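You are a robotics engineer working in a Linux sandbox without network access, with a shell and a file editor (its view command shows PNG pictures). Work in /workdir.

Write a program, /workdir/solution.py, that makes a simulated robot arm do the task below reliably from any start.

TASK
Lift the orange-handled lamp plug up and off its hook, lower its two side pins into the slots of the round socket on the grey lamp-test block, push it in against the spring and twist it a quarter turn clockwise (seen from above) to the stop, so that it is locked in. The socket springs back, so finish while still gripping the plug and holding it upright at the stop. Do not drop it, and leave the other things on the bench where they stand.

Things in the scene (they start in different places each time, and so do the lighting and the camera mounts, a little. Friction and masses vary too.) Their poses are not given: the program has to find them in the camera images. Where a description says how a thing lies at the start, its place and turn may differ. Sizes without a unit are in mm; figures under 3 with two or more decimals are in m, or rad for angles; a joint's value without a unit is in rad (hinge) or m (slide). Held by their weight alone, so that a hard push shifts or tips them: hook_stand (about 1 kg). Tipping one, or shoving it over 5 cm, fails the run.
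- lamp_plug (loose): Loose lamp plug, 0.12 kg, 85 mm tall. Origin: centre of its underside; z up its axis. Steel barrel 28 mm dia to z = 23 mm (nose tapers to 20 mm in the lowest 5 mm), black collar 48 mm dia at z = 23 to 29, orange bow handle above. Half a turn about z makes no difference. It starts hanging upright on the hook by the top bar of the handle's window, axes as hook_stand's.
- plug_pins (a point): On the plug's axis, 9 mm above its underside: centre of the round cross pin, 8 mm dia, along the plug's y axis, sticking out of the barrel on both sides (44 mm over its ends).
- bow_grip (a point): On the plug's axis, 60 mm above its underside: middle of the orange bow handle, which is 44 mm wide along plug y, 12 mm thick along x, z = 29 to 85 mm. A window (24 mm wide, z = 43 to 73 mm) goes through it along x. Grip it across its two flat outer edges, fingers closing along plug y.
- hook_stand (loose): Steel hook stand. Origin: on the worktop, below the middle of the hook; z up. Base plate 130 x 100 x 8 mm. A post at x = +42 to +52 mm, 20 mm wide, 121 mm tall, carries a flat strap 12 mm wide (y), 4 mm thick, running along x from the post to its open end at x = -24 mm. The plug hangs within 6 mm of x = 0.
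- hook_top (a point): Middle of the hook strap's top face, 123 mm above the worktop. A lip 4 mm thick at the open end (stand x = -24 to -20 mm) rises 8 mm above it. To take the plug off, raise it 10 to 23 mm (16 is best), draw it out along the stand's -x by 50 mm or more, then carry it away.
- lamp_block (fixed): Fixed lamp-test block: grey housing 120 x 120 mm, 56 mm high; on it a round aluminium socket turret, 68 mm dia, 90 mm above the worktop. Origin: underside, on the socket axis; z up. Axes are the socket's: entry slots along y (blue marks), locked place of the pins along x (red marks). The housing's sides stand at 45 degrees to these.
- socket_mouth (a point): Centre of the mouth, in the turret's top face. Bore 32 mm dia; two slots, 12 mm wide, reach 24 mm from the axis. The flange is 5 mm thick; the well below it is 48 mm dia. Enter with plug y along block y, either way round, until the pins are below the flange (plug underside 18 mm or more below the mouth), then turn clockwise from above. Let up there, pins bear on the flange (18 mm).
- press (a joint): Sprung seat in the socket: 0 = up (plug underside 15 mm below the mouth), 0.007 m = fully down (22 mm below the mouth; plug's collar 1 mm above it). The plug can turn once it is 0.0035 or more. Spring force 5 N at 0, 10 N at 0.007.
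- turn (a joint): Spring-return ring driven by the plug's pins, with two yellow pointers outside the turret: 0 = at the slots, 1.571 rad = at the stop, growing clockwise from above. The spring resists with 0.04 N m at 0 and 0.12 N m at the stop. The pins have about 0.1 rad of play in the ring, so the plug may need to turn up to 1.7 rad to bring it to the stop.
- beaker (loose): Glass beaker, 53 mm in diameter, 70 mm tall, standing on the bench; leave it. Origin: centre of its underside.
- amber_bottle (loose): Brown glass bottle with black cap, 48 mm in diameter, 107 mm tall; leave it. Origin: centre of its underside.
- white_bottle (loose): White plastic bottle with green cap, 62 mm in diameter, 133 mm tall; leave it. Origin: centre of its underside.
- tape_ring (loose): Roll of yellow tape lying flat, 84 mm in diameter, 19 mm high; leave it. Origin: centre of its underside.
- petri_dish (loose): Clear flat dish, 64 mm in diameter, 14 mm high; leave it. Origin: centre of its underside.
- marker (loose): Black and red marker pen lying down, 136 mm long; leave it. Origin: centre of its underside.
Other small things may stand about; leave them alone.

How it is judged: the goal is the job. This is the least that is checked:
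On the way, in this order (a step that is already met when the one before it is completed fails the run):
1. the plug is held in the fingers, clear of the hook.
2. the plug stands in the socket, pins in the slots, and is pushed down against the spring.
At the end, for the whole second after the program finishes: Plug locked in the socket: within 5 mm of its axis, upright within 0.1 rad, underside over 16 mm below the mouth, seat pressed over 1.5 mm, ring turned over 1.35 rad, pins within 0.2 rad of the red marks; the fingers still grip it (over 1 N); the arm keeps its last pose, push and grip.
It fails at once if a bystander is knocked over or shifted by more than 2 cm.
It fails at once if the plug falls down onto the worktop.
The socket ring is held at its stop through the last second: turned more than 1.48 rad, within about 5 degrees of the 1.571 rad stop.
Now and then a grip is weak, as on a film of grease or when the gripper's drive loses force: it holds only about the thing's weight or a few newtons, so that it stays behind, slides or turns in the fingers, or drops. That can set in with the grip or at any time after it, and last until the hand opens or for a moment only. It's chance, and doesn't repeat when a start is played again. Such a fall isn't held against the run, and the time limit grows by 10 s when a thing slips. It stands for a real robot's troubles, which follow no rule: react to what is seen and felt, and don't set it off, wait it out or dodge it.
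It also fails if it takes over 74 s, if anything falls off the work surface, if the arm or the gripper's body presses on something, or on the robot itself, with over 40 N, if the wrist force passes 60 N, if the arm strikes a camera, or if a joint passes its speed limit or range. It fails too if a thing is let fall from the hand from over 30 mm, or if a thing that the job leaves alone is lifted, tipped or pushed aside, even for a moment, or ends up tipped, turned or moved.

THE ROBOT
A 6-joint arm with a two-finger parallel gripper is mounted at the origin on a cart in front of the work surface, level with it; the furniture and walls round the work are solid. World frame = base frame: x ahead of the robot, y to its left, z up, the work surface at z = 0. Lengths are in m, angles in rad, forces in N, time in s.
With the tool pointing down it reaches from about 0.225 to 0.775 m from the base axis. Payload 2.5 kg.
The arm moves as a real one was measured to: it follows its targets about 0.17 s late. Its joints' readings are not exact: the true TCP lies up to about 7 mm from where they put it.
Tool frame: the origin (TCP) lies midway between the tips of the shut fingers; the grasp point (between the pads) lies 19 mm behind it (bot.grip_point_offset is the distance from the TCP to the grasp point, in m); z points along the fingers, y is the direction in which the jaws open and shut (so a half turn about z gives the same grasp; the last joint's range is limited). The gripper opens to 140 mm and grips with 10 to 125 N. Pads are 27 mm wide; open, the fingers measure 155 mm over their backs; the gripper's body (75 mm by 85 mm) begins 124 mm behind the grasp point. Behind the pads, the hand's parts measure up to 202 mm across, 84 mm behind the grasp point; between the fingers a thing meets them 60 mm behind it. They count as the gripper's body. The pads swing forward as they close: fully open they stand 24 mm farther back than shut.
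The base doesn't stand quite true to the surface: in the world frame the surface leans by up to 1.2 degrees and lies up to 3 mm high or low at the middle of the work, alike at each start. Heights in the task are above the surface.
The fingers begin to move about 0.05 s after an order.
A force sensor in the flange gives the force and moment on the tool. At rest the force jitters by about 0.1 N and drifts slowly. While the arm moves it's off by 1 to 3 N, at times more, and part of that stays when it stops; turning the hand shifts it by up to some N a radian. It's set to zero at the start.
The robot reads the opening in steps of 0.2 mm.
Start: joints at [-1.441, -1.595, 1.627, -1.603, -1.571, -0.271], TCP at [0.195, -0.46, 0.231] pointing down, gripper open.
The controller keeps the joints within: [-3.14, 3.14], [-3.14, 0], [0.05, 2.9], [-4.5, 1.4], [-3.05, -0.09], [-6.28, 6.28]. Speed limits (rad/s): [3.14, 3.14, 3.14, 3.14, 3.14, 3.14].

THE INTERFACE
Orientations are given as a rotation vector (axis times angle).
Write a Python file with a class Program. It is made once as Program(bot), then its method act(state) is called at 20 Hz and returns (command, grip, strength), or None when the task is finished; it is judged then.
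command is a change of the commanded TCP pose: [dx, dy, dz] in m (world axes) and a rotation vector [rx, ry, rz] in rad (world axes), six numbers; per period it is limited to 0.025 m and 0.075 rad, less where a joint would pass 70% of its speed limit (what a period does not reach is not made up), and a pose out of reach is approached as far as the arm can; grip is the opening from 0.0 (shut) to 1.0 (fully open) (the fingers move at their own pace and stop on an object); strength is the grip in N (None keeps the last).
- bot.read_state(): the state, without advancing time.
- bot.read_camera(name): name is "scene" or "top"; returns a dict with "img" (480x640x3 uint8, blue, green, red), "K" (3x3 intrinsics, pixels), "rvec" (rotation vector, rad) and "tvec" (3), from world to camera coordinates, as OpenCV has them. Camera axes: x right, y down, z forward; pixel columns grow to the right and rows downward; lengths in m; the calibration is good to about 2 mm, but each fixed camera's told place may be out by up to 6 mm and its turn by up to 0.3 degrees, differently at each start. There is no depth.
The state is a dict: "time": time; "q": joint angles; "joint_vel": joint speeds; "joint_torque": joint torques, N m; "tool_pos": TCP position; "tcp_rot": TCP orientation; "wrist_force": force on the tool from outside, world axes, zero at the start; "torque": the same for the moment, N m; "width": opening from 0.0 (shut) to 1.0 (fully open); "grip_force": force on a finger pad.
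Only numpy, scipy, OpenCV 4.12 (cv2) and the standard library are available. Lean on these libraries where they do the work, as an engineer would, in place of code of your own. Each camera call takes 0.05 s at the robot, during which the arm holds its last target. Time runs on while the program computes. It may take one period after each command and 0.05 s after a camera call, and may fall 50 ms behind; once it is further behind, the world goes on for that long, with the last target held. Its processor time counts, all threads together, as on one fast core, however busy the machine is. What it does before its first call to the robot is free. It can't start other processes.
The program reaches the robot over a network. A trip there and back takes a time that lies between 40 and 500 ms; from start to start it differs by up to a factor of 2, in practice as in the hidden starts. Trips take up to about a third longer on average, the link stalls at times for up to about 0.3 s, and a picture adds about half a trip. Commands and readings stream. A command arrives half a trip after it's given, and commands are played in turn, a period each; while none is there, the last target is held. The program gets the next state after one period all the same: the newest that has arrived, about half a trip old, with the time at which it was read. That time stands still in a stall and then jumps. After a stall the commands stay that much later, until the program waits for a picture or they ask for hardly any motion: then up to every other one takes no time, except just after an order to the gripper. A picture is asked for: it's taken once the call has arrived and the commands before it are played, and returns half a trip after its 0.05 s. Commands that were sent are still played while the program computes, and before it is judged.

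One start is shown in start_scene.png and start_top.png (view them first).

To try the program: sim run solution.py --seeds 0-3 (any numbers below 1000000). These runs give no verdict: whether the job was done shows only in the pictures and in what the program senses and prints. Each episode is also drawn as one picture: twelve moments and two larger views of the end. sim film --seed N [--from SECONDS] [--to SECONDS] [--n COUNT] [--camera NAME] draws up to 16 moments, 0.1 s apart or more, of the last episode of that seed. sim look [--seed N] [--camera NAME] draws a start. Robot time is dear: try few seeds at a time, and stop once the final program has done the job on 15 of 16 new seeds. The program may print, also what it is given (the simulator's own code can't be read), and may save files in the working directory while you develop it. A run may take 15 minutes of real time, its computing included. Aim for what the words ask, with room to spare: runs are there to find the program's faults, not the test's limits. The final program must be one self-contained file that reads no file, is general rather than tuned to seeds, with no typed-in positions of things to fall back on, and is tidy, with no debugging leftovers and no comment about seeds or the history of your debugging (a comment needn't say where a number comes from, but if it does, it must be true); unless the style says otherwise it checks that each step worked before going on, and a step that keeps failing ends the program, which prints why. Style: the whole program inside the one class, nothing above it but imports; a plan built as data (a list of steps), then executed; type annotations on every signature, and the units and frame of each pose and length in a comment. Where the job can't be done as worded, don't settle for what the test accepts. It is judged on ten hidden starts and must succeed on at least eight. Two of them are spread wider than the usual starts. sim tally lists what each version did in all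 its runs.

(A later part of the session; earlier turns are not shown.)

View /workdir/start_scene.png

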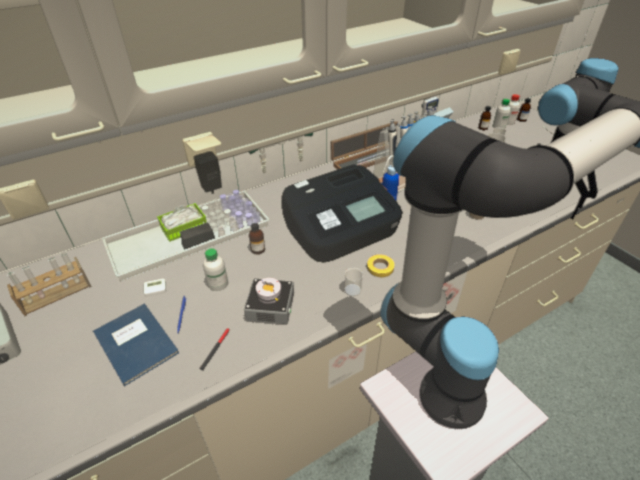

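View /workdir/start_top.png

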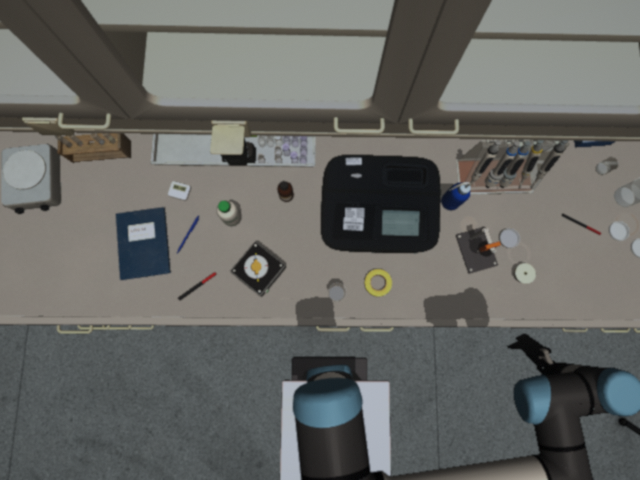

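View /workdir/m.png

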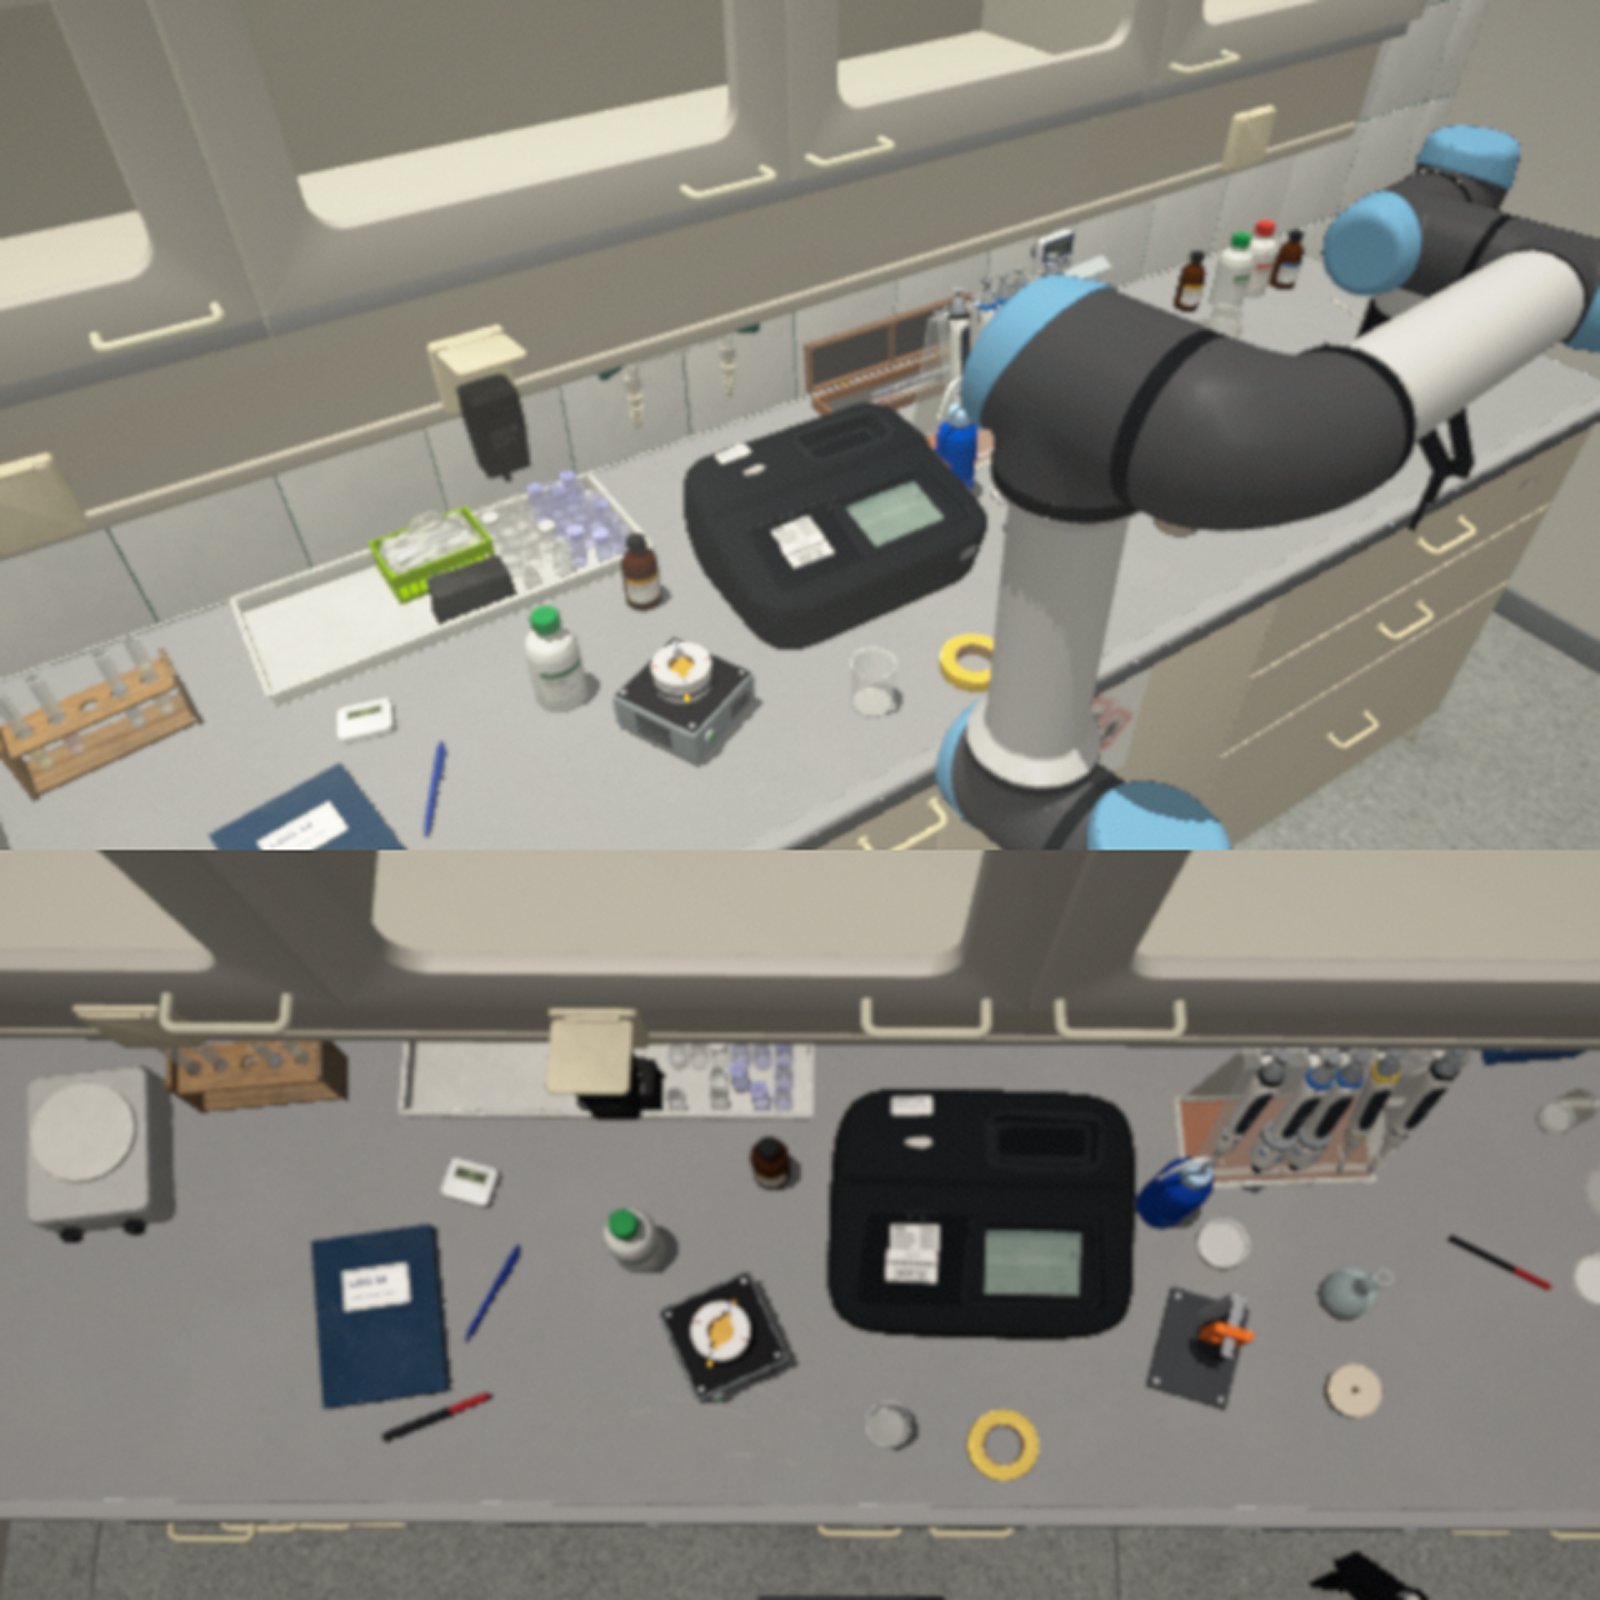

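```bash
cd /workdir; cat > dev/tri.py <<'E'
import cv2,numpy as np,pickle
d=pickle.load(open('data/grab_0.pkl','rb'))
def Pm(c): return c['K']@np.c_[cv2.Rodrigues(c['rvec'])[0],c['tvec']]
for n,s,t in [('handle',(697,192),(868,1030)),('blue',(958,410),(1195,1170)),('lcd',(895,515),(1033,1262)),('label',(733,453),(912,1105)),('plugbox',(470,365),(550,1090)),('socket',(681,665),(720,1330)),('cap',(545,617),(623,1223))]:
    X=cv2.triangulatePoints(Pm(d['scene'][0]),Pm(d['top'][0]),np.array(s)/2.5-.3,np.array([t[0]/2.5-.3,(t[1]-850)/2.5+60-.3])); print(n,(X[:3]/X[3]).ravel().round(3))
E
python3 dev/tri.py
cat > dev/explore.py <<'E'
import numpy as np, pickle, cv2
from scipy.spatial.transform import Rotation as Rot
class Program:
    def __init__(s,bot):
        s.bot=bot; s.log=[]; s.pics=[]; s.g=s.run(); s.grip=1.0; s.str=40; s.p=None; s.tag=''
    def act(s,st):
        s.st=st
        if s.p is None:
            s.p=st['tool_pos'].copy(); s.R=Rot.from_rotvec(st['tcp_rot']); y=s.R.as_matrix()[:,1]; s.yaw=np.arctan2(y[1],y[0])
        try: p,yaw=next(s.g)
        except StopIteration:
            pickle.dump((s.log,s.pics),open('data/explore.pkl','wb')); return None
        c=np.r_[p-s.p,0,0,yaw-s.yaw]; s.p=np.array(p); s.yaw=yaw
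        s.log.append(dict(st,cp=s.p,cy=s.yaw,grip=s.grip,tag=s.tag))
        return c,s.grip,s.str
    def move(s,p,yaw=None,v=.25,w=1.):
        p=np.array(p,float); p0=s.p.copy(); y0=s.yaw; yaw=y0 if yaw is None else yaw
        n=int(max(np.linalg.norm(p-p0)/v,abs(yaw-y0)/w,.2)*1.5/.05)+1
        for i in range(1,n+1):
            u=i/n; u=u*u*(3-2*u); yield p0+(p-p0)*u,y0+(yaw-y0)*u
    def wait(s,t):
        for i in range(int(t/.05)): yield s.p,s.yaw
    def pic(s,name):
        yield from s.wait(.5)
        s.pics.append((name,s.bot.read_camera('top'),s.bot.read_camera('scene'),s.bot.read_state()))
        print(name,s.st['time'],s.st['tool_pos'].round(4),(s.st['tool_pos']-s.p).round(4),s.st['wrist_force'].round(2),s.st['torque'].round(3),round(s.st['width']*140,1),s.st['grip_force'])
    def run(s):
        P=np.array([.5236,-.4034,0]); B=np.array([.5344,.173,0]); sy=-.285; by=-.355
        Z=np.array([0,0,1.]); yaw=sy+np.pi/2-np.pi
        yield from s.pic('start')
        s.grip=.6
        yield from s.move(P+Z*.2,yaw); yield from s.pic('above200')
        s.grip=0
        yield from s.move(P+Z*.16); yield from s.wait(.5); yield from s.pic('shut160')
        s.grip=.6; yield from s.wait(.8)
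        yield from s.move(P+Z*.098,v=.08); yield from s.pic('around')
        s.tag='close'; s.grip=0; yield from s.wait(1.2); yield from s.pic('closed')
        s.tag='lift'; yield from s.move(s.p+Z*.016,v=.04); yield from s.pic('lifted')
        s.tag='out'; yield from s.move(s.p-.06*np.array([np.cos(sy),np.sin(sy),0]),v=.06); yield from s.pic('out')
        s.tag='carry'; yield from s.move(s.p+Z*.11); 
        yield from s.move(B+Z*.22,by); yield from s.pic('hover220')
        yield from s.move(B+Z*.165,by); yield from s.pic('hover165')
        yield from s.move(B+Z*.165,by-np.pi/2); yield from s.pic('hover165b')
        yield from s.move(B+Z*.165+[0,.09,0],by-np.pi/2); yield from s.pic('side b')
        yield from s.move(B+Z*.165+[0,.09,0],by); yield from s.pic('side a')
        yield from s.move(B+Z*.155+.026*np.array([-np.sin(by),np.cos(by),0]),by); yield from s.pic('flange')
        s.tag='touch'; f0=s.st['wrist_force'].copy()
        while s.st['wrist_force'][2]-f0[2]<4 and s.p[2]>.11: yield s.p-Z*.00025,s.yaw
        yield from s.pic('touch')
        yield from s.move(s.p+Z*.02); yield from s.pic('up')
E
sim run dev/explore.py --seeds 0
```

```text
handle [0.701 0.01  0.534]
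blue [ 0.713 -0.376  0.127]
lcd [ 0.615 -0.195  0.081]
label [ 0.786 -0.051  0.142]
plugbox [0.688 0.287 0.434]
socket [0.535 0.171 0.076]
cap [0.652 0.281 0.12 ]
seed 0: ran (35.73 s)
  peaks (forces smoothed over 0.04 s; joint_speed as a share of its limit): {'wrist_N': 21.19, 'joint_speed': 0.31}
  printed:
    start 0.4583 [ 0.1951 -0.4604  0.2312] [ 0.  0. -0.] [ 0.08 -0.19  0.1 ] [-0.002 -0.004 -0.004] 140.0 0.0
    above200 3.3833 [ 0.5235 -0.4034  0.2   ] [-0.0001 -0.     -0.    ] [-5.39 -1.36 -0.25] [-0.047  0.168  0.031] 84.0 0.0
    shut160 5.1 [ 0.5236 -0.4034  0.16  ] [-0. -0.  0.] [-5.09 -1.36  0.1 ] [-0.026  0.155  0.046] 0.0 0.0
    around 7.975 [ 0.5236 -0.4034  0.0981] [ 0.     -0.      0.0001] [-5.04 -1.15 -0.04] [-0.027  0.151  0.031] 84.0 0.0
    closed 10.0 [ 0.5237 -0.4035  0.0983] [ 0.0001 -0.0001  0.0003] [-4.66 -1.42  2.22] [-0.085  0.138  0.04 ] 42.6 39.65510845184326
    lifted 11.525 [ 0.5235 -0.4033  0.1138] [-0.0001  0.0001 -0.0002] [-5.28 -1.36 -1.75] [-0.046  0.167  0.037] 42.6 39.482075572013855
    out 13.9 [ 0.466  -0.3865  0.1139] [-0.      0.0001 -0.0001] [-4.8  -1.42 -1.21] [-0.041  0.149  0.043] 42.6 39.485523104667664
    hover220 18.875 [0.5343 0.173  0.2199] [-0.0001 -0.     -0.0001] [-6.3  -9.6  -1.56] [-0.305  0.178  0.107] 42.6 39.47686314582825
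    hover165 20.1 [0.5343 0.173  0.1651] [-0.0001 -0.      0.0001] [-6.19 -9.21 -0.86] [-0.287  0.187  0.107] 42.6 39.4842803478241
    hover165b 23.375 [0.5343 0.173  0.1649] [-0.0001 -0.     -0.0001] [-4.86 -0.76 -1.28] [-0.005  0.132  0.024] 42.6 39.48338449001312
    side b 24.8 [0.5343 0.2628 0.1648] [-0.0001 -0.0002 -0.0002] [-4.85 -0.44 -1.22] [0.014 0.138 0.033] 42.6 39.509881138801575
    side a 28.0667 [0.5343 0.263  0.1649] [-0.0001 -0.     -0.0001] [-6.   -9.75 -1.37] [-0.298  0.169  0.11 ] 42.6 39.49044585227966
    flange 29.4167 [0.5434 0.1975 0.1549] [-0.0001  0.0001 -0.0001] [-5.8  -9.12 -1.15] [-0.284  0.163  0.108] 42.6 39.49567973613739
    touch 32.7917 [0.544  0.1976 0.1442] [0.0005 0.0002 0.0017] [-11.55  -9.64  20.73] [-0.275  2.146  0.127] 42.6 41.39848351478577
    up 34.0167 [0.5434 0.1974 0.1623] [-0.0001 -0.     -0.0002] [-6.36 -9.25 -1.34] [-0.301  0.174  0.113] 42.6 39.53823745250702
seed 0 drawn, picture: /workdir/pics/film_3_0.png
1 run
```

```bash
cd /workdir; cat > dev/show.py <<'E'
import cv2,numpy as np,pickle,sys
sys.path.insert(0,'dev'); from rect import *
log,pics=pickle.load(open('data/explore.pkl','rb'))
for k,name in ((1,'m.png'),(2,'m2.png')):
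    T=[]
    for p in pics[1:]:
        c=p[k]; u,v=proj(c,p[3]['tool_pos'])[0]; im=cv2.getRectSubPix(c['img'],(90,90),(round(u)+.5,round(v)+.5))
        im=cv2.resize(im,None,fx=5,fy=5,interpolation=cv2.INTER_CUBIC); cv2.putText(im,p[0],(5,20),0,.7,(0,255,0),2); cv2.circle(im,(222,222),2,(0,255,0),-1); T.append(im)
    T+= [T[0]*0]*2
    cv2.imwrite(name,np.vstack([np.hstack(T[i*4:i*4+4]) for i in range(4)]))
for l in log:
    if l['tag']=='touch' and l['cp'][2]<.148 or l['tag']=='close': print(l['tag'],round(l['time'],3),(l['cp']*1e3).round(1),(l['tool_pos']*1e3).round(2),l['wrist_force'].round(1),l['torque'].round(2),round(l['width']*140,1),round(l['grip_force'],1))
E
python3 dev/show.py | head -90
```

View /workdir/m.png

View /workdir/m2.png

View /workdir/pics/film_3_0.png

```text
close 7.975 [ 523.6 -403.4   98. ] [ 523.6  -403.41   98.05] [-5.  -1.2 -0. ] [-0.03  0.15  0.03] 84.0 0.0
close 8.4 [ 523.6 -403.4   98. ] [ 523.6  -403.41   98.01] [-4.8 -1.3 -0. ] [-0.03  0.15  0.04] 84.0 0.0
close 8.45 [ 523.6 -403.4   98. ] [ 523.6  -403.41   98.  ] [-4.7 -0.8  0.4] [-0.03  0.14  0.03] 84.0 0.0
close 8.5 [ 523.6 -403.4   98. ] [ 523.59 -403.4    98.  ] [-4.5 -0.9 -0. ] [-0.04  0.14  0.04] 83.1 0.0
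close 8.55 [ 523.6 -403.4   98. ] [ 523.6  -403.41   98.01] [-5.  -1.  -0.2] [-0.03  0.16  0.04] 72.0 0.0
close 8.6 [ 523.6 -403.4   98. ] [ 523.61 -403.39   98.01] [-4.8 -1.   0.1] [-0.03  0.15  0.04] 59.5 0.0
close 8.65 [ 523.6 -403.4   98. ] [ 523.6  -403.41   98.02] [-4.7 -1.3 -0.1] [-0.03  0.15  0.03] 47.0 0.0
close 8.7 [ 523.6 -403.4   98. ] [ 523.73 -403.56   98.32] [-4.7 -1.1  0.9] [-0.11  0.13  0.04] 42.6 39.6
close 8.75 [ 523.6 -403.4   98. ] [ 523.71 -403.55   98.27] [-5.  -1.3  2. ] [-0.08  0.13  0.04] 42.6 39.7
close 8.8 [ 523.6 -403.4   98. ] [ 523.71 -403.54   98.26] [-4.8 -1.4  2.3] [-0.08  0.13  0.03] 42.6 39.7
close 8.85 [ 523.6 -403.4   98. ] [ 523.72 -403.55   98.27] [-4.7 -1.3  2.1] [-0.09  0.13  0.03] 42.6 39.7
close 8.9 [ 523.6 -403.4   98. ] [ 523.71 -403.54   98.26] [-5.1 -1.3  2. ] [-0.08  0.13  0.04] 42.6 39.7
close 8.95 [ 523.6 -403.4   98. ] [ 523.71 -403.55   98.27] [-5.  -1.1  2.3] [-0.09  0.12  0.03] 42.6 39.7
close 9.0 [ 523.6 -403.4   98. ] [ 523.71 -403.55   98.26] [-4.9 -1.3  2.1] [-0.09  0.13  0.04] 42.6 39.7
close 9.05 [ 523.6 -403.4   98. ] [ 523.71 -403.55   98.27] [-4.8 -1.5  2. ] [-0.08  0.13  0.04] 42.6 39.7
close 9.1 [ 523.6 -403.4   98. ] [ 523.71 -403.54   98.27] [-4.8 -1.   2.2] [-0.09  0.12  0.04] 42.6 39.7
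close 9.15 [ 523.6 -403.4   98. ] [ 523.71 -403.55   98.26] [-4.8 -1.4  2.2] [-0.09  0.12  0.03] 42.6 39.7
close 9.2 [ 523.6 -403.4   98. ] [ 523.72 -403.56   98.28] [-4.8 -1.3  2.1] [-0.09  0.12  0.04] 42.6 39.7
close 9.25 [ 523.6 -403.4   98. ] [ 523.72 -403.54   98.27] [-4.9 -1.2  2.3] [-0.09  0.13  0.03] 42.6 39.7
close 9.3 [ 523.6 -403.4   98. ] [ 523.71 -403.55   98.27] [-4.8 -1.4  2.2] [-0.09  0.13  0.04] 42.6 39.7
close 9.35 [ 523.6 -403.4   98. ] [ 523.71 -403.55   98.26] [-4.7 -1.4  2.1] [-0.09  0.12  0.03] 42.6 39.7
close 9.4 [ 523.6 -403.4   98. ] [ 523.72 -403.55   98.28] [-4.5 -1.4  2.1] [-0.08  0.13  0.04] 42.6 39.7
close 9.45 [ 523.6 -403.4   98. ] [ 523.72 -403.54   98.26] [-4.8 -1.3  2. ] [-0.09  0.13  0.03] 42.6 39.7
close 9.5 [ 523.6 -403.4   98. ] [ 523.71 -403.56   98.27] [-5.1 -1.4  2. ] [-0.09  0.13  0.04] 42.6 39.7
close 9.55 [ 523.6 -403.4   98. ] [ 523.71 -403.54   98.27] [-4.8 -1.3  2.3] [-0.08  0.12  0.03] 42.6 39.7
close 9.6 [ 523.6 -403.4   98. ] [ 523.72 -403.53   98.25] [-4.8 -1.3  2.3] [-0.08  0.13  0.04] 42.6 39.7
close 9.65 [ 523.6 -403.4   98. ] [ 523.72 -403.54   98.26] [-4.9 -1.5  2.4] [-0.09  0.12  0.04] 42.6 39.7
close 9.7 [ 523.6 -403.4   98. ] [ 523.7  -403.54   98.26] [-4.9 -1.4  2.4] [-0.09  0.13  0.03] 42.6 39.7
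close 9.75 [ 523.6 -403.4   98. ] [ 523.71 -403.56   98.27] [-5.1 -1.5  2.2] [-0.09  0.13  0.04] 42.6 39.7
close 9.8 [ 523.6 -403.4   98. ] [ 523.72 -403.55   98.29] [-4.8 -1.1  2. ] [-0.09  0.13  0.03] 42.6 39.7
close 9.85 [ 523.6 -403.4   98. ] [ 523.72 -403.54   98.27] [-4.6 -1.2  2.4] [-0.09  0.12  0.04] 42.6 39.7
close 9.9 [ 523.6 -403.4   98. ] [ 523.7  -403.56   98.26] [-4.9 -1.1  2.1] [-0.09  0.12  0.04] 42.6 39.7
close 9.95 [ 523.6 -403.4   98. ] [ 523.71 -403.55   98.26] [-4.7 -1.3  2.4] [-0.08  0.12  0.04] 42.6 39.7
touch 31.192 [543.4 197.4 147.8] [543.35 197.37 149.86] [-5.8 -9.4 -1.1] [-0.29  0.18  0.11] 42.6 39.5
touch 31.242 [543.4 197.4 147.5] [543.36 197.37 149.63] [-5.8 -9.1 -1.3] [-0.3   0.17  0.11] 42.6 39.5
touch 31.292 [543.4 197.4 147.2] [543.36 197.36 149.37] [-5.9 -9.1 -1.3] [-0.31  0.17  0.1 ] 42.6 39.5
touch 31.342 [543.4 197.4 147. ] [543.36 197.37 149.13] [-6.1 -9.4 -0.9] [-0.29  0.17  0.11] 42.6 39.5
touch 31.392 [543.4 197.4 146.8] [543.36 197.37 148.87] [-6.1 -9.3 -0.9] [-0.3   0.17  0.1 ] 42.6 39.5
touch 31.442 [543.4 197.4 146.5] [543.36 197.36 148.62] [-5.9 -9.3 -0.9] [-0.31  0.16  0.11] 42.6 39.5
touch 31.492 [543.4 197.4 146.2] [543.37 197.37 148.37] [-6.1 -9.3 -0.8] [-0.29  0.16  0.11] 42.6 39.5
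touch 31.542 [543.4 197.4 146. ] [543.37 197.37 148.13] [-6.  -9.2 -0.7] [-0.3   0.16  0.1 ] 42.6 39.5
touch 31.592 [543.4 197.4 145.8] [543.36 197.37 147.87] [-6.  -9.1 -1. ] [-0.3   0.18  0.11] 42.6 39.5
touch 31.642 [543.4 197.4 145.5] [543.36 197.38 147.62] [-6.3 -9.3 -1.1] [-0.31  0.18  0.11] 42.6 39.5
touch 31.692 [543.4 197.4 145.2] [543.35 197.36 147.37] [-6.  -9.  -1.2] [-0.29  0.17  0.1 ] 42.6 39.5
touch 31.742 [543.4 197.4 145. ] [543.36 197.37 147.11] [-6.  -9.1 -0.9] [-0.3   0.18  0.11] 42.6 39.5
touch 31.792 [543.4 197.4 144.8] [543.36 197.37 146.87] [-6.1 -9.2 -1.1] [-0.29  0.17  0.12] 42.6 39.5
touch 31.842 [543.4 197.4 144.5] [543.36 197.37 146.62] [-6.2 -9.2 -1.1] [-0.3   0.18  0.11] 42.6 39.5
touch 31.892 [543.4 197.4 144.2] [543.36 197.38 146.38] [-5.8 -9.1 -0.9] [-0.3   0.17  0.11] 42.6 39.5
touch 31.942 [543.4 197.4 144. ] [543.36 197.37 146.13] [-5.9 -9.1 -1.1] [-0.29  0.16  0.11] 42.6 39.5
touch 31.992 [543.4 197.4 143.8] [543.36 197.37 145.87] [-5.6 -9.5 -1. ] [-0.29  0.17  0.12] 42.6 39.5
touch 32.042 [543.4 197.4 143.5] [543.36 197.37 145.62] [-5.7 -9.  -1.2] [-0.29  0.16  0.1 ] 42.6 39.5
touch 32.092 [543.4 197.4 143.2] [543.36 197.37 145.37] [-5.8 -9.3 -1.3] [-0.3   0.16  0.11] 42.6 39.5
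touch 32.142 [543.4 197.4 143. ] [543.36 197.36 145.13] [-6.  -9.4 -0.8] [-0.3   0.17  0.11] 42.6 39.5
touch 32.192 [543.4 197.4 142.8] [543.36 197.38 144.87] [-6.1 -9.2 -0.9] [-0.29  0.16  0.11] 42.6 39.5
touch 32.242 [543.4 197.4 142.5] [543.36 197.38 144.63] [-6.1 -9.2 -0.9] [-0.31  0.19  0.1 ] 42.6 39.5
touch 32.292 [543.4 197.4 142.5] [543.43 197.39 144.5 ] [-6.9 -9.2  3.3] [-0.27  0.54  0.11] 42.6 39.8
touch 32.342 [543.4 197.4 142.5] [543.5  197.43 144.45] [-7.5 -9.3  5.6] [-0.27  0.75  0.11] 42.6 40.0
touch 32.392 [543.4 197.4 142.5] [543.58 197.46 144.41] [-8.1 -9.   8.3] [-0.26  0.97  0.11] 42.6 40.2
touch 32.442 [543.4 197.4 142.5] [543.66 197.48 144.35] [-8.8 -9.2 10.6] [-0.26  1.19  0.11] 42.6 40.5
touch 32.492 [543.4 197.4 142.5] [543.72 197.5  144.28] [-9.2 -9.  12.8] [-0.25  1.42  0.11] 42.6 40.7
touch 32.542 [543.4 197.4 142.5] [543.79 197.54 144.24] [-10.   -9.1  15.6] [-0.25  1.62  0.11] 42.6 40.9
touch 32.592 [543.4 197.4 142.5] [543.87 197.56 144.2 ] [-10.5  -9.6  17.9] [-0.26  1.83  0.13] 42.6 41.1
touch 32.642 [543.4 197.4 142.5] [543.94 197.58 144.19] [-10.8  -9.6  19.5] [-0.28  1.93  0.12] 42.6 41.2
touch 32.692 [543.4 197.4 142.5] [543.98 197.57 144.18] [-11.4  -9.6  19.9] [-0.28  2.    0.13] 42.6 41.3
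touch 32.742 [543.4 197.4 142.5] [543.98 197.59 144.16] [-11.   -9.1  20.2] [-0.27  2.1   0.12] 42.6 41.4
touch 32.792 [543.4 197.4 143.6] [543.98 197.61 144.17] [-11.6  -9.6  20.7] [-0.28  2.15  0.13] 42.6 41.4
touch 33.217 [543.4 197.4 146.5] [543.98 197.61 144.16] [-11.3  -9.3  21.2] [-0.27  2.19  0.13] 42.6 41.4
```

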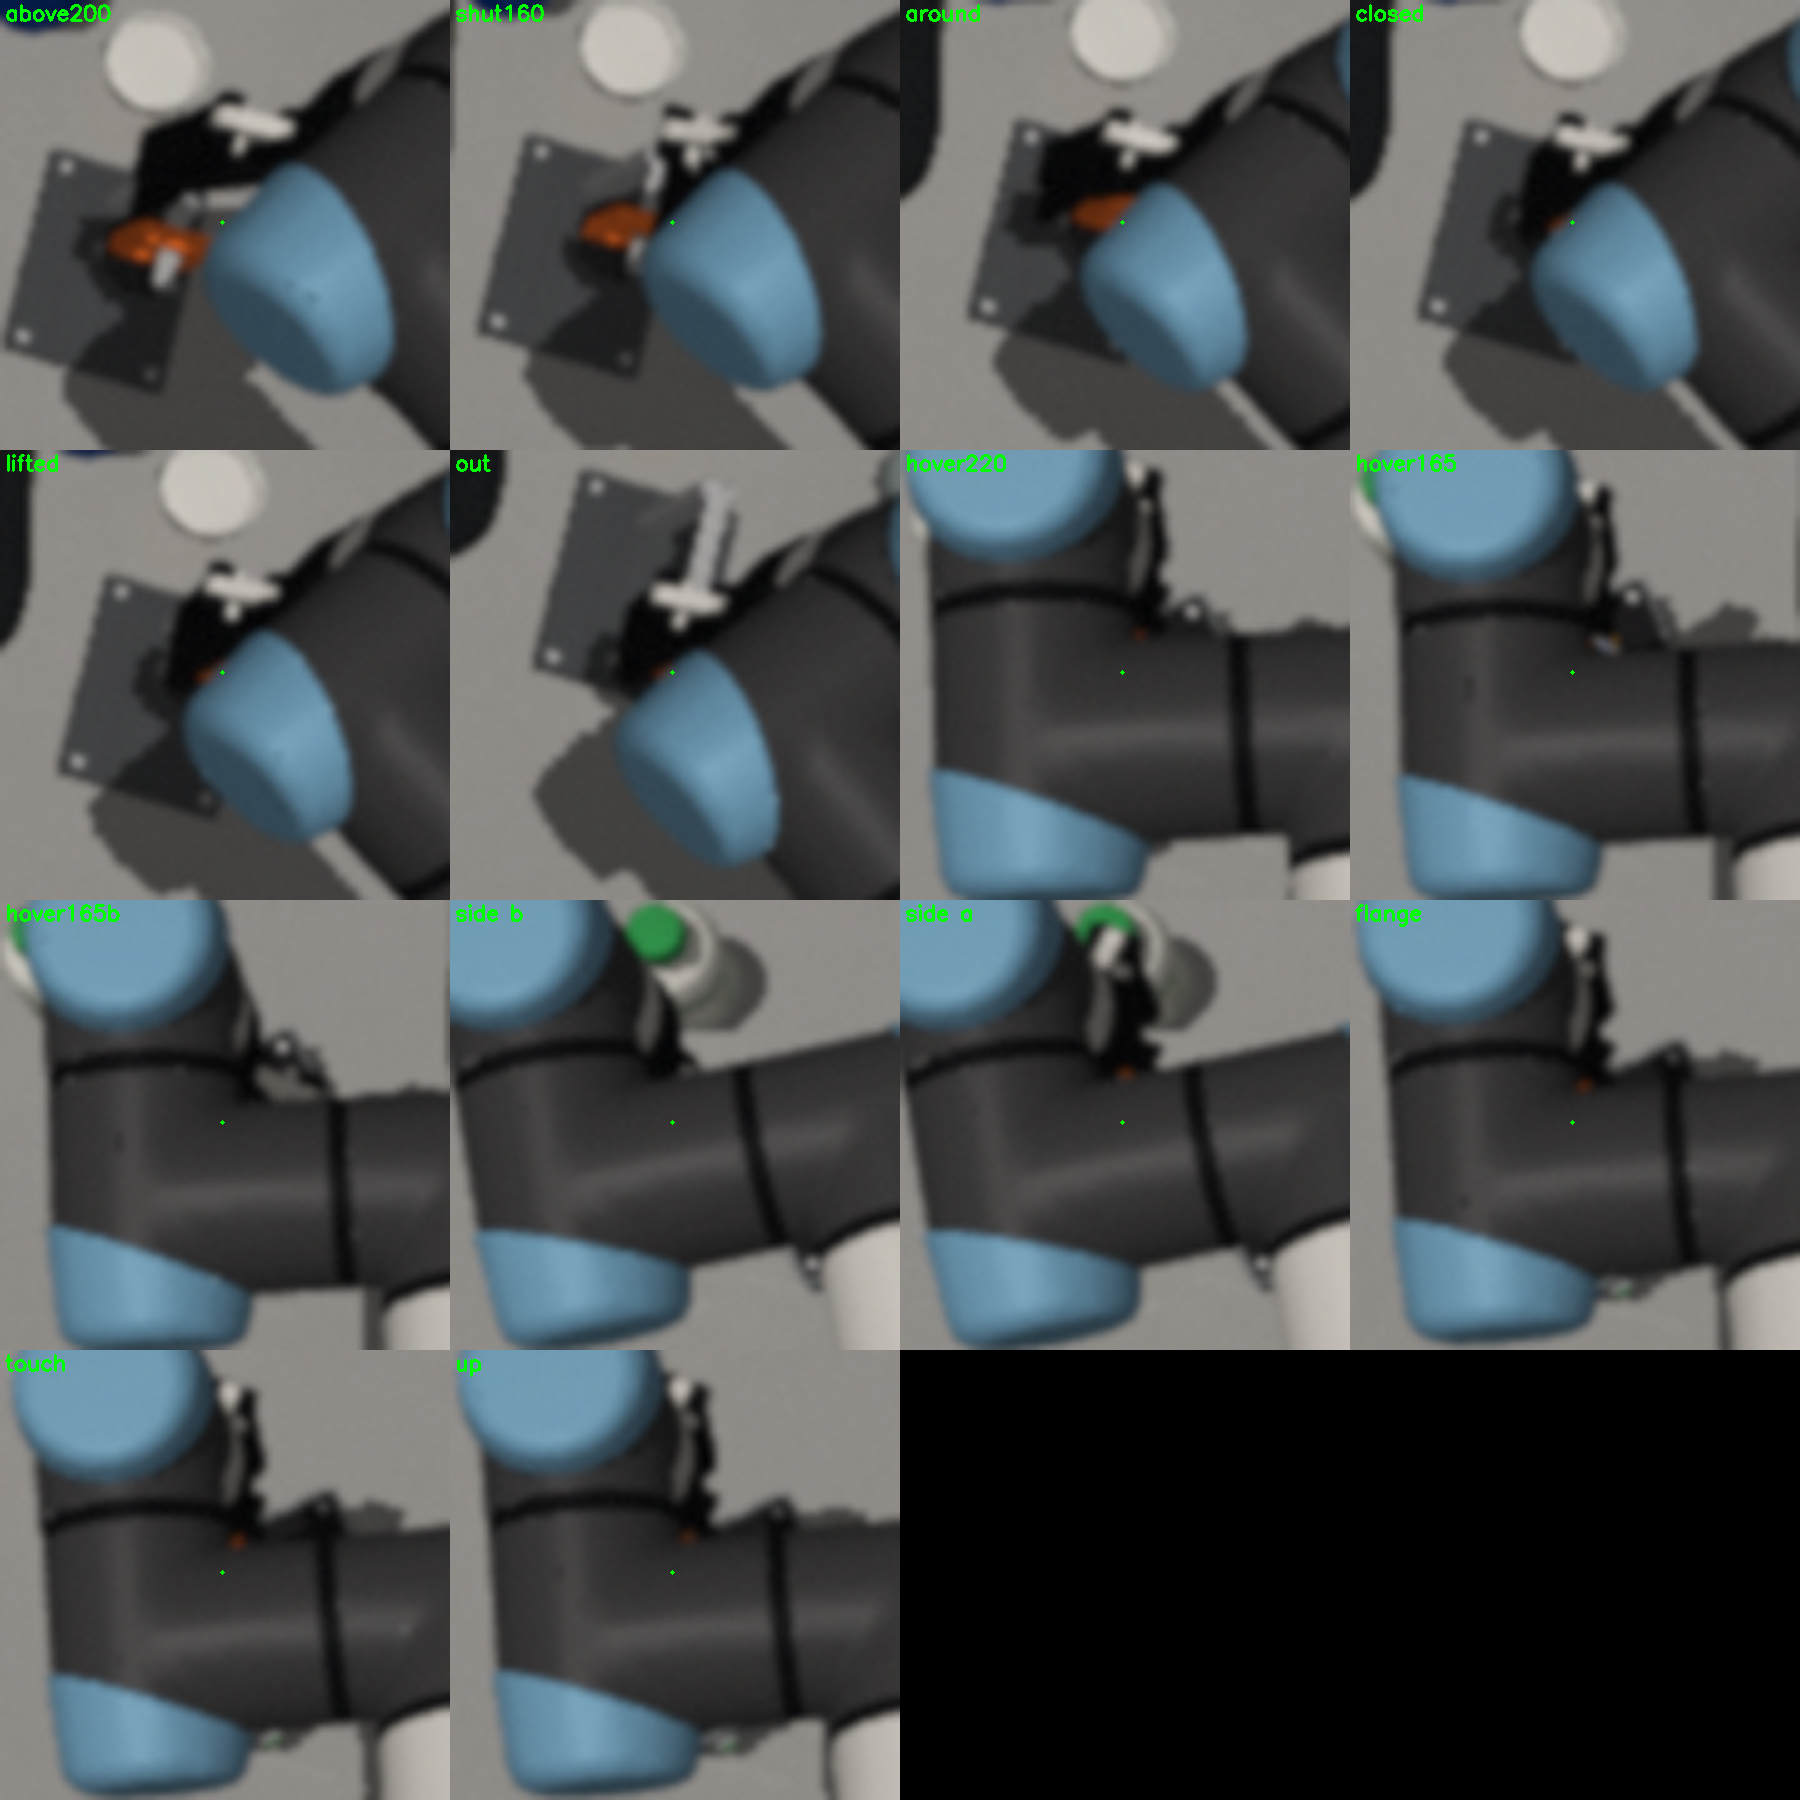

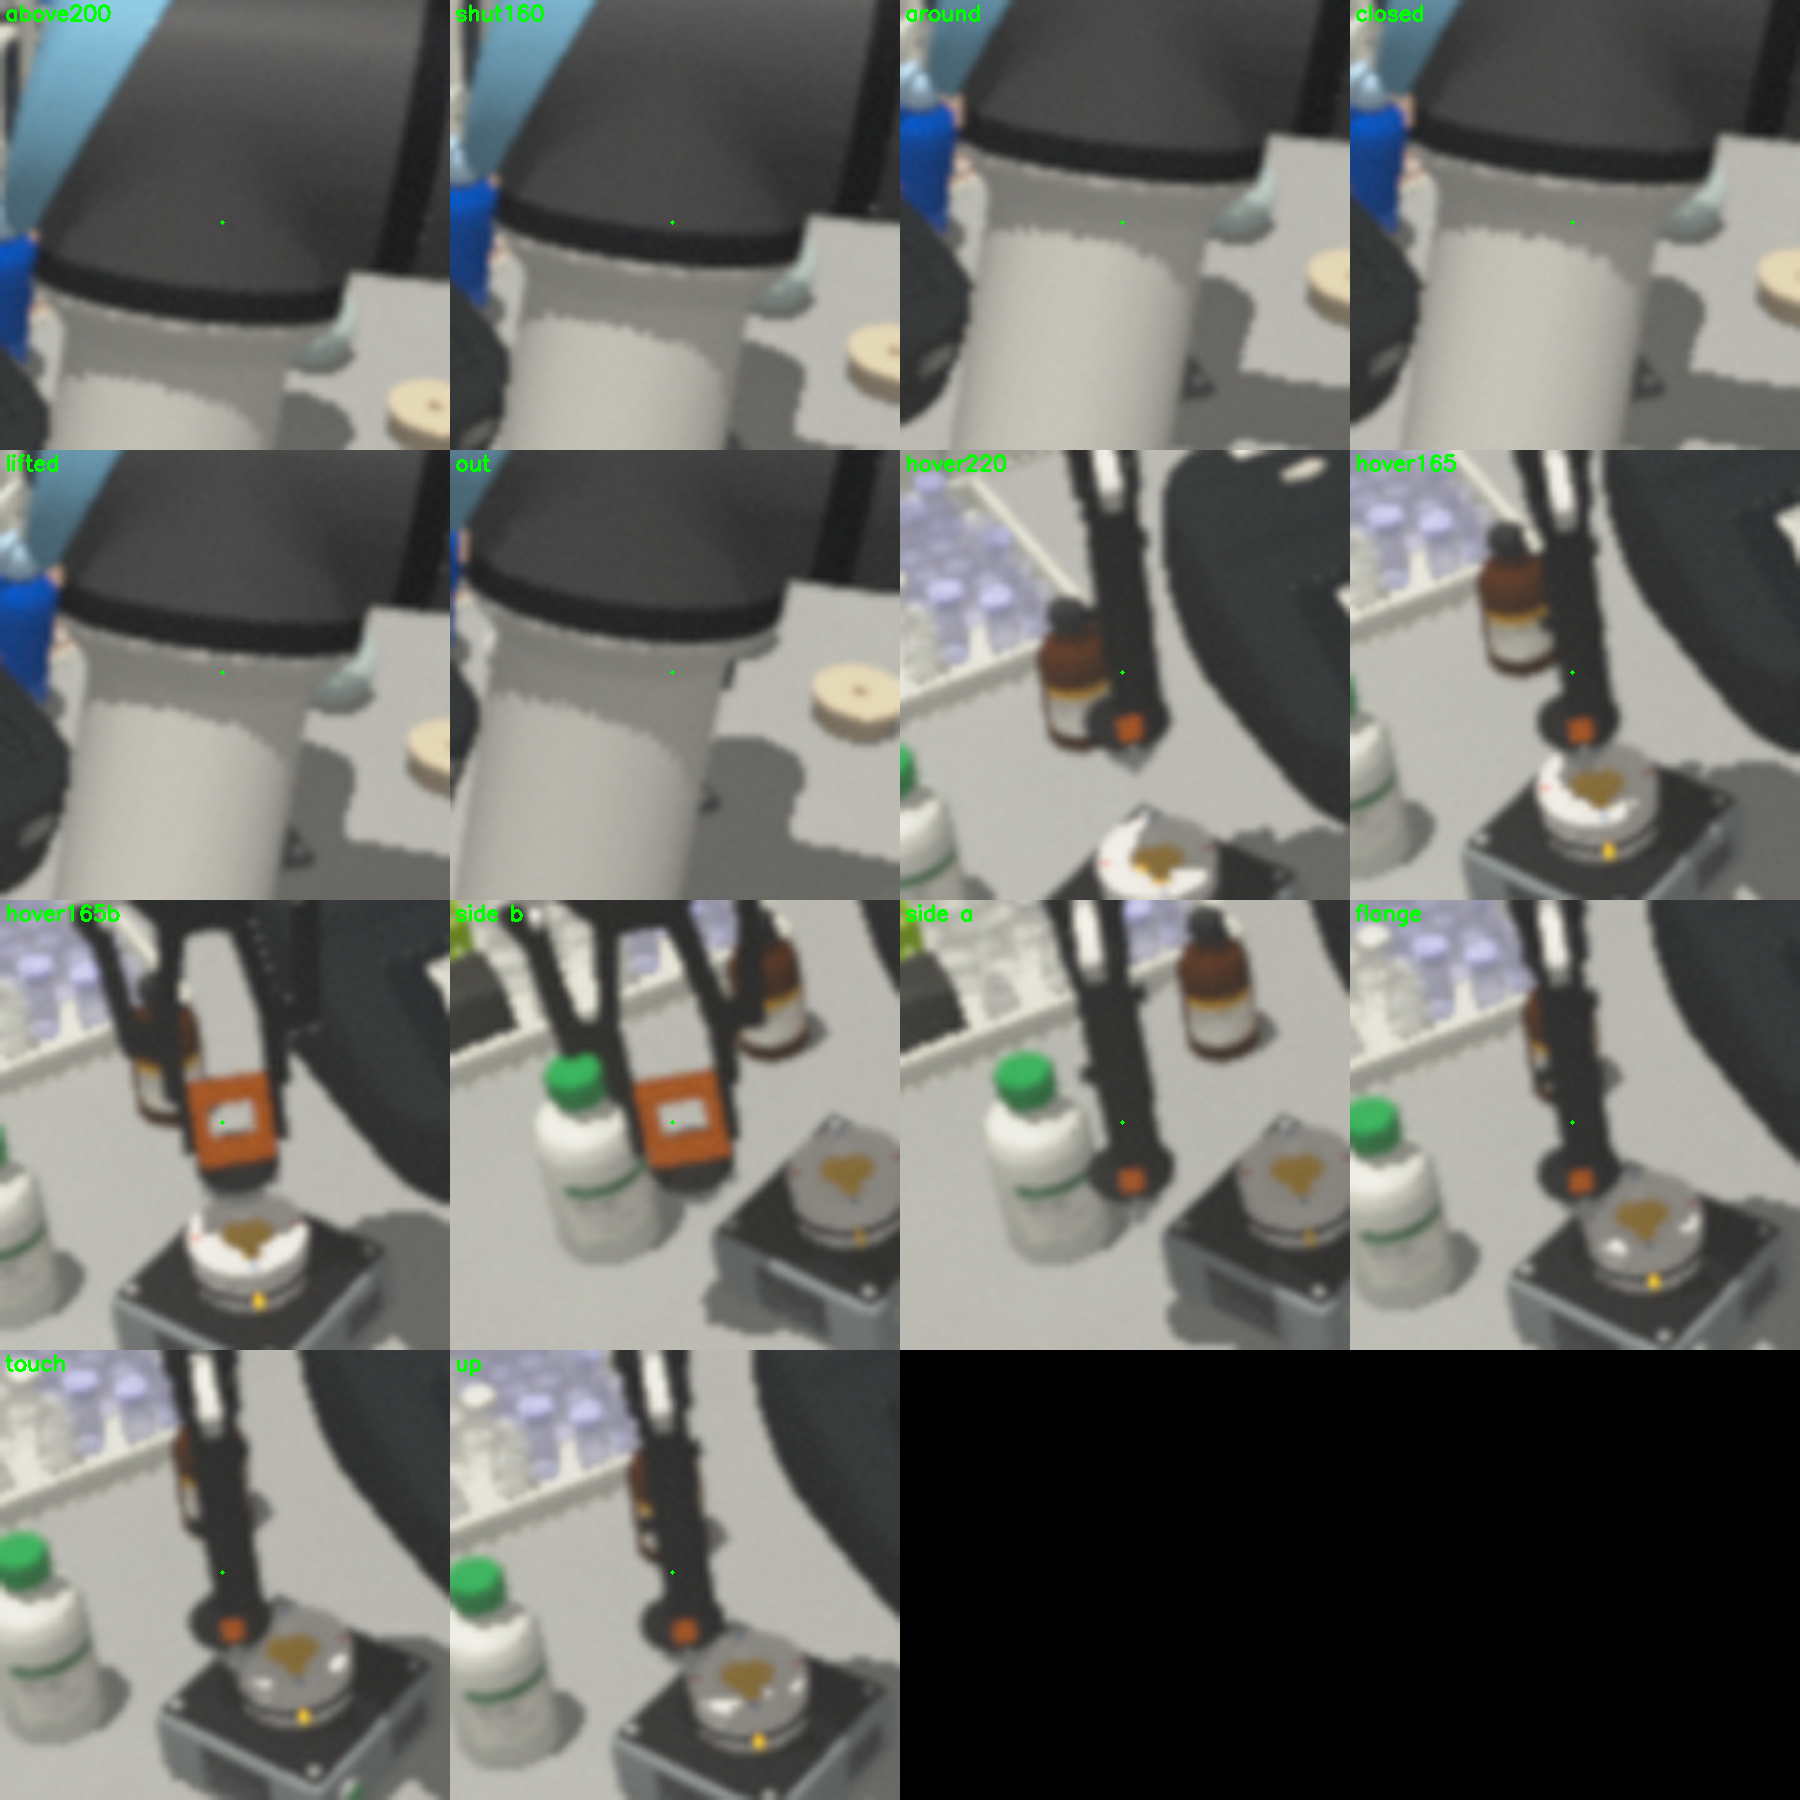

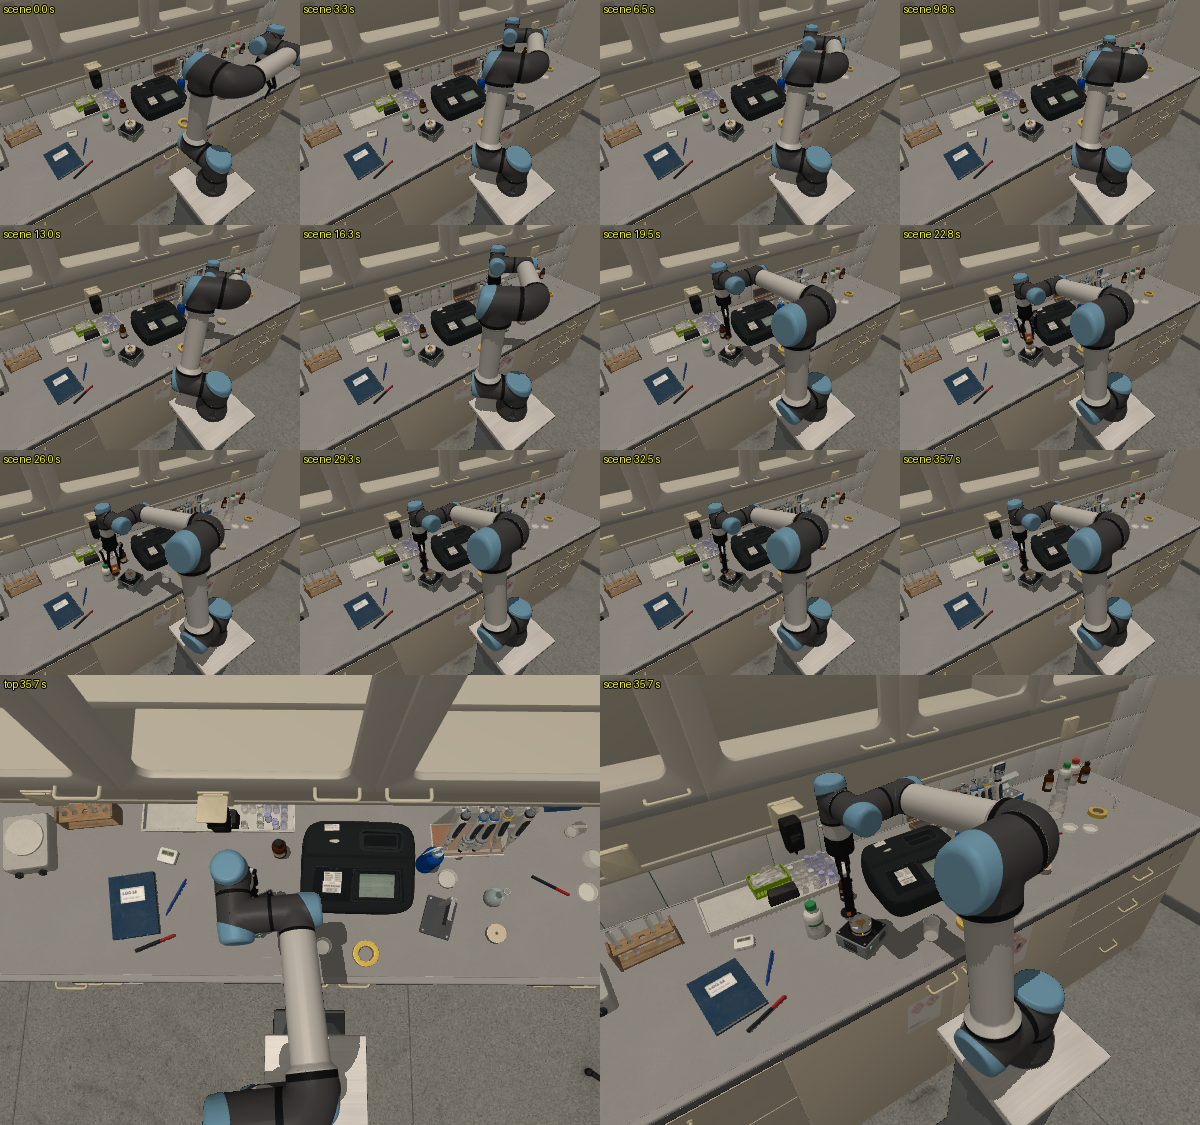

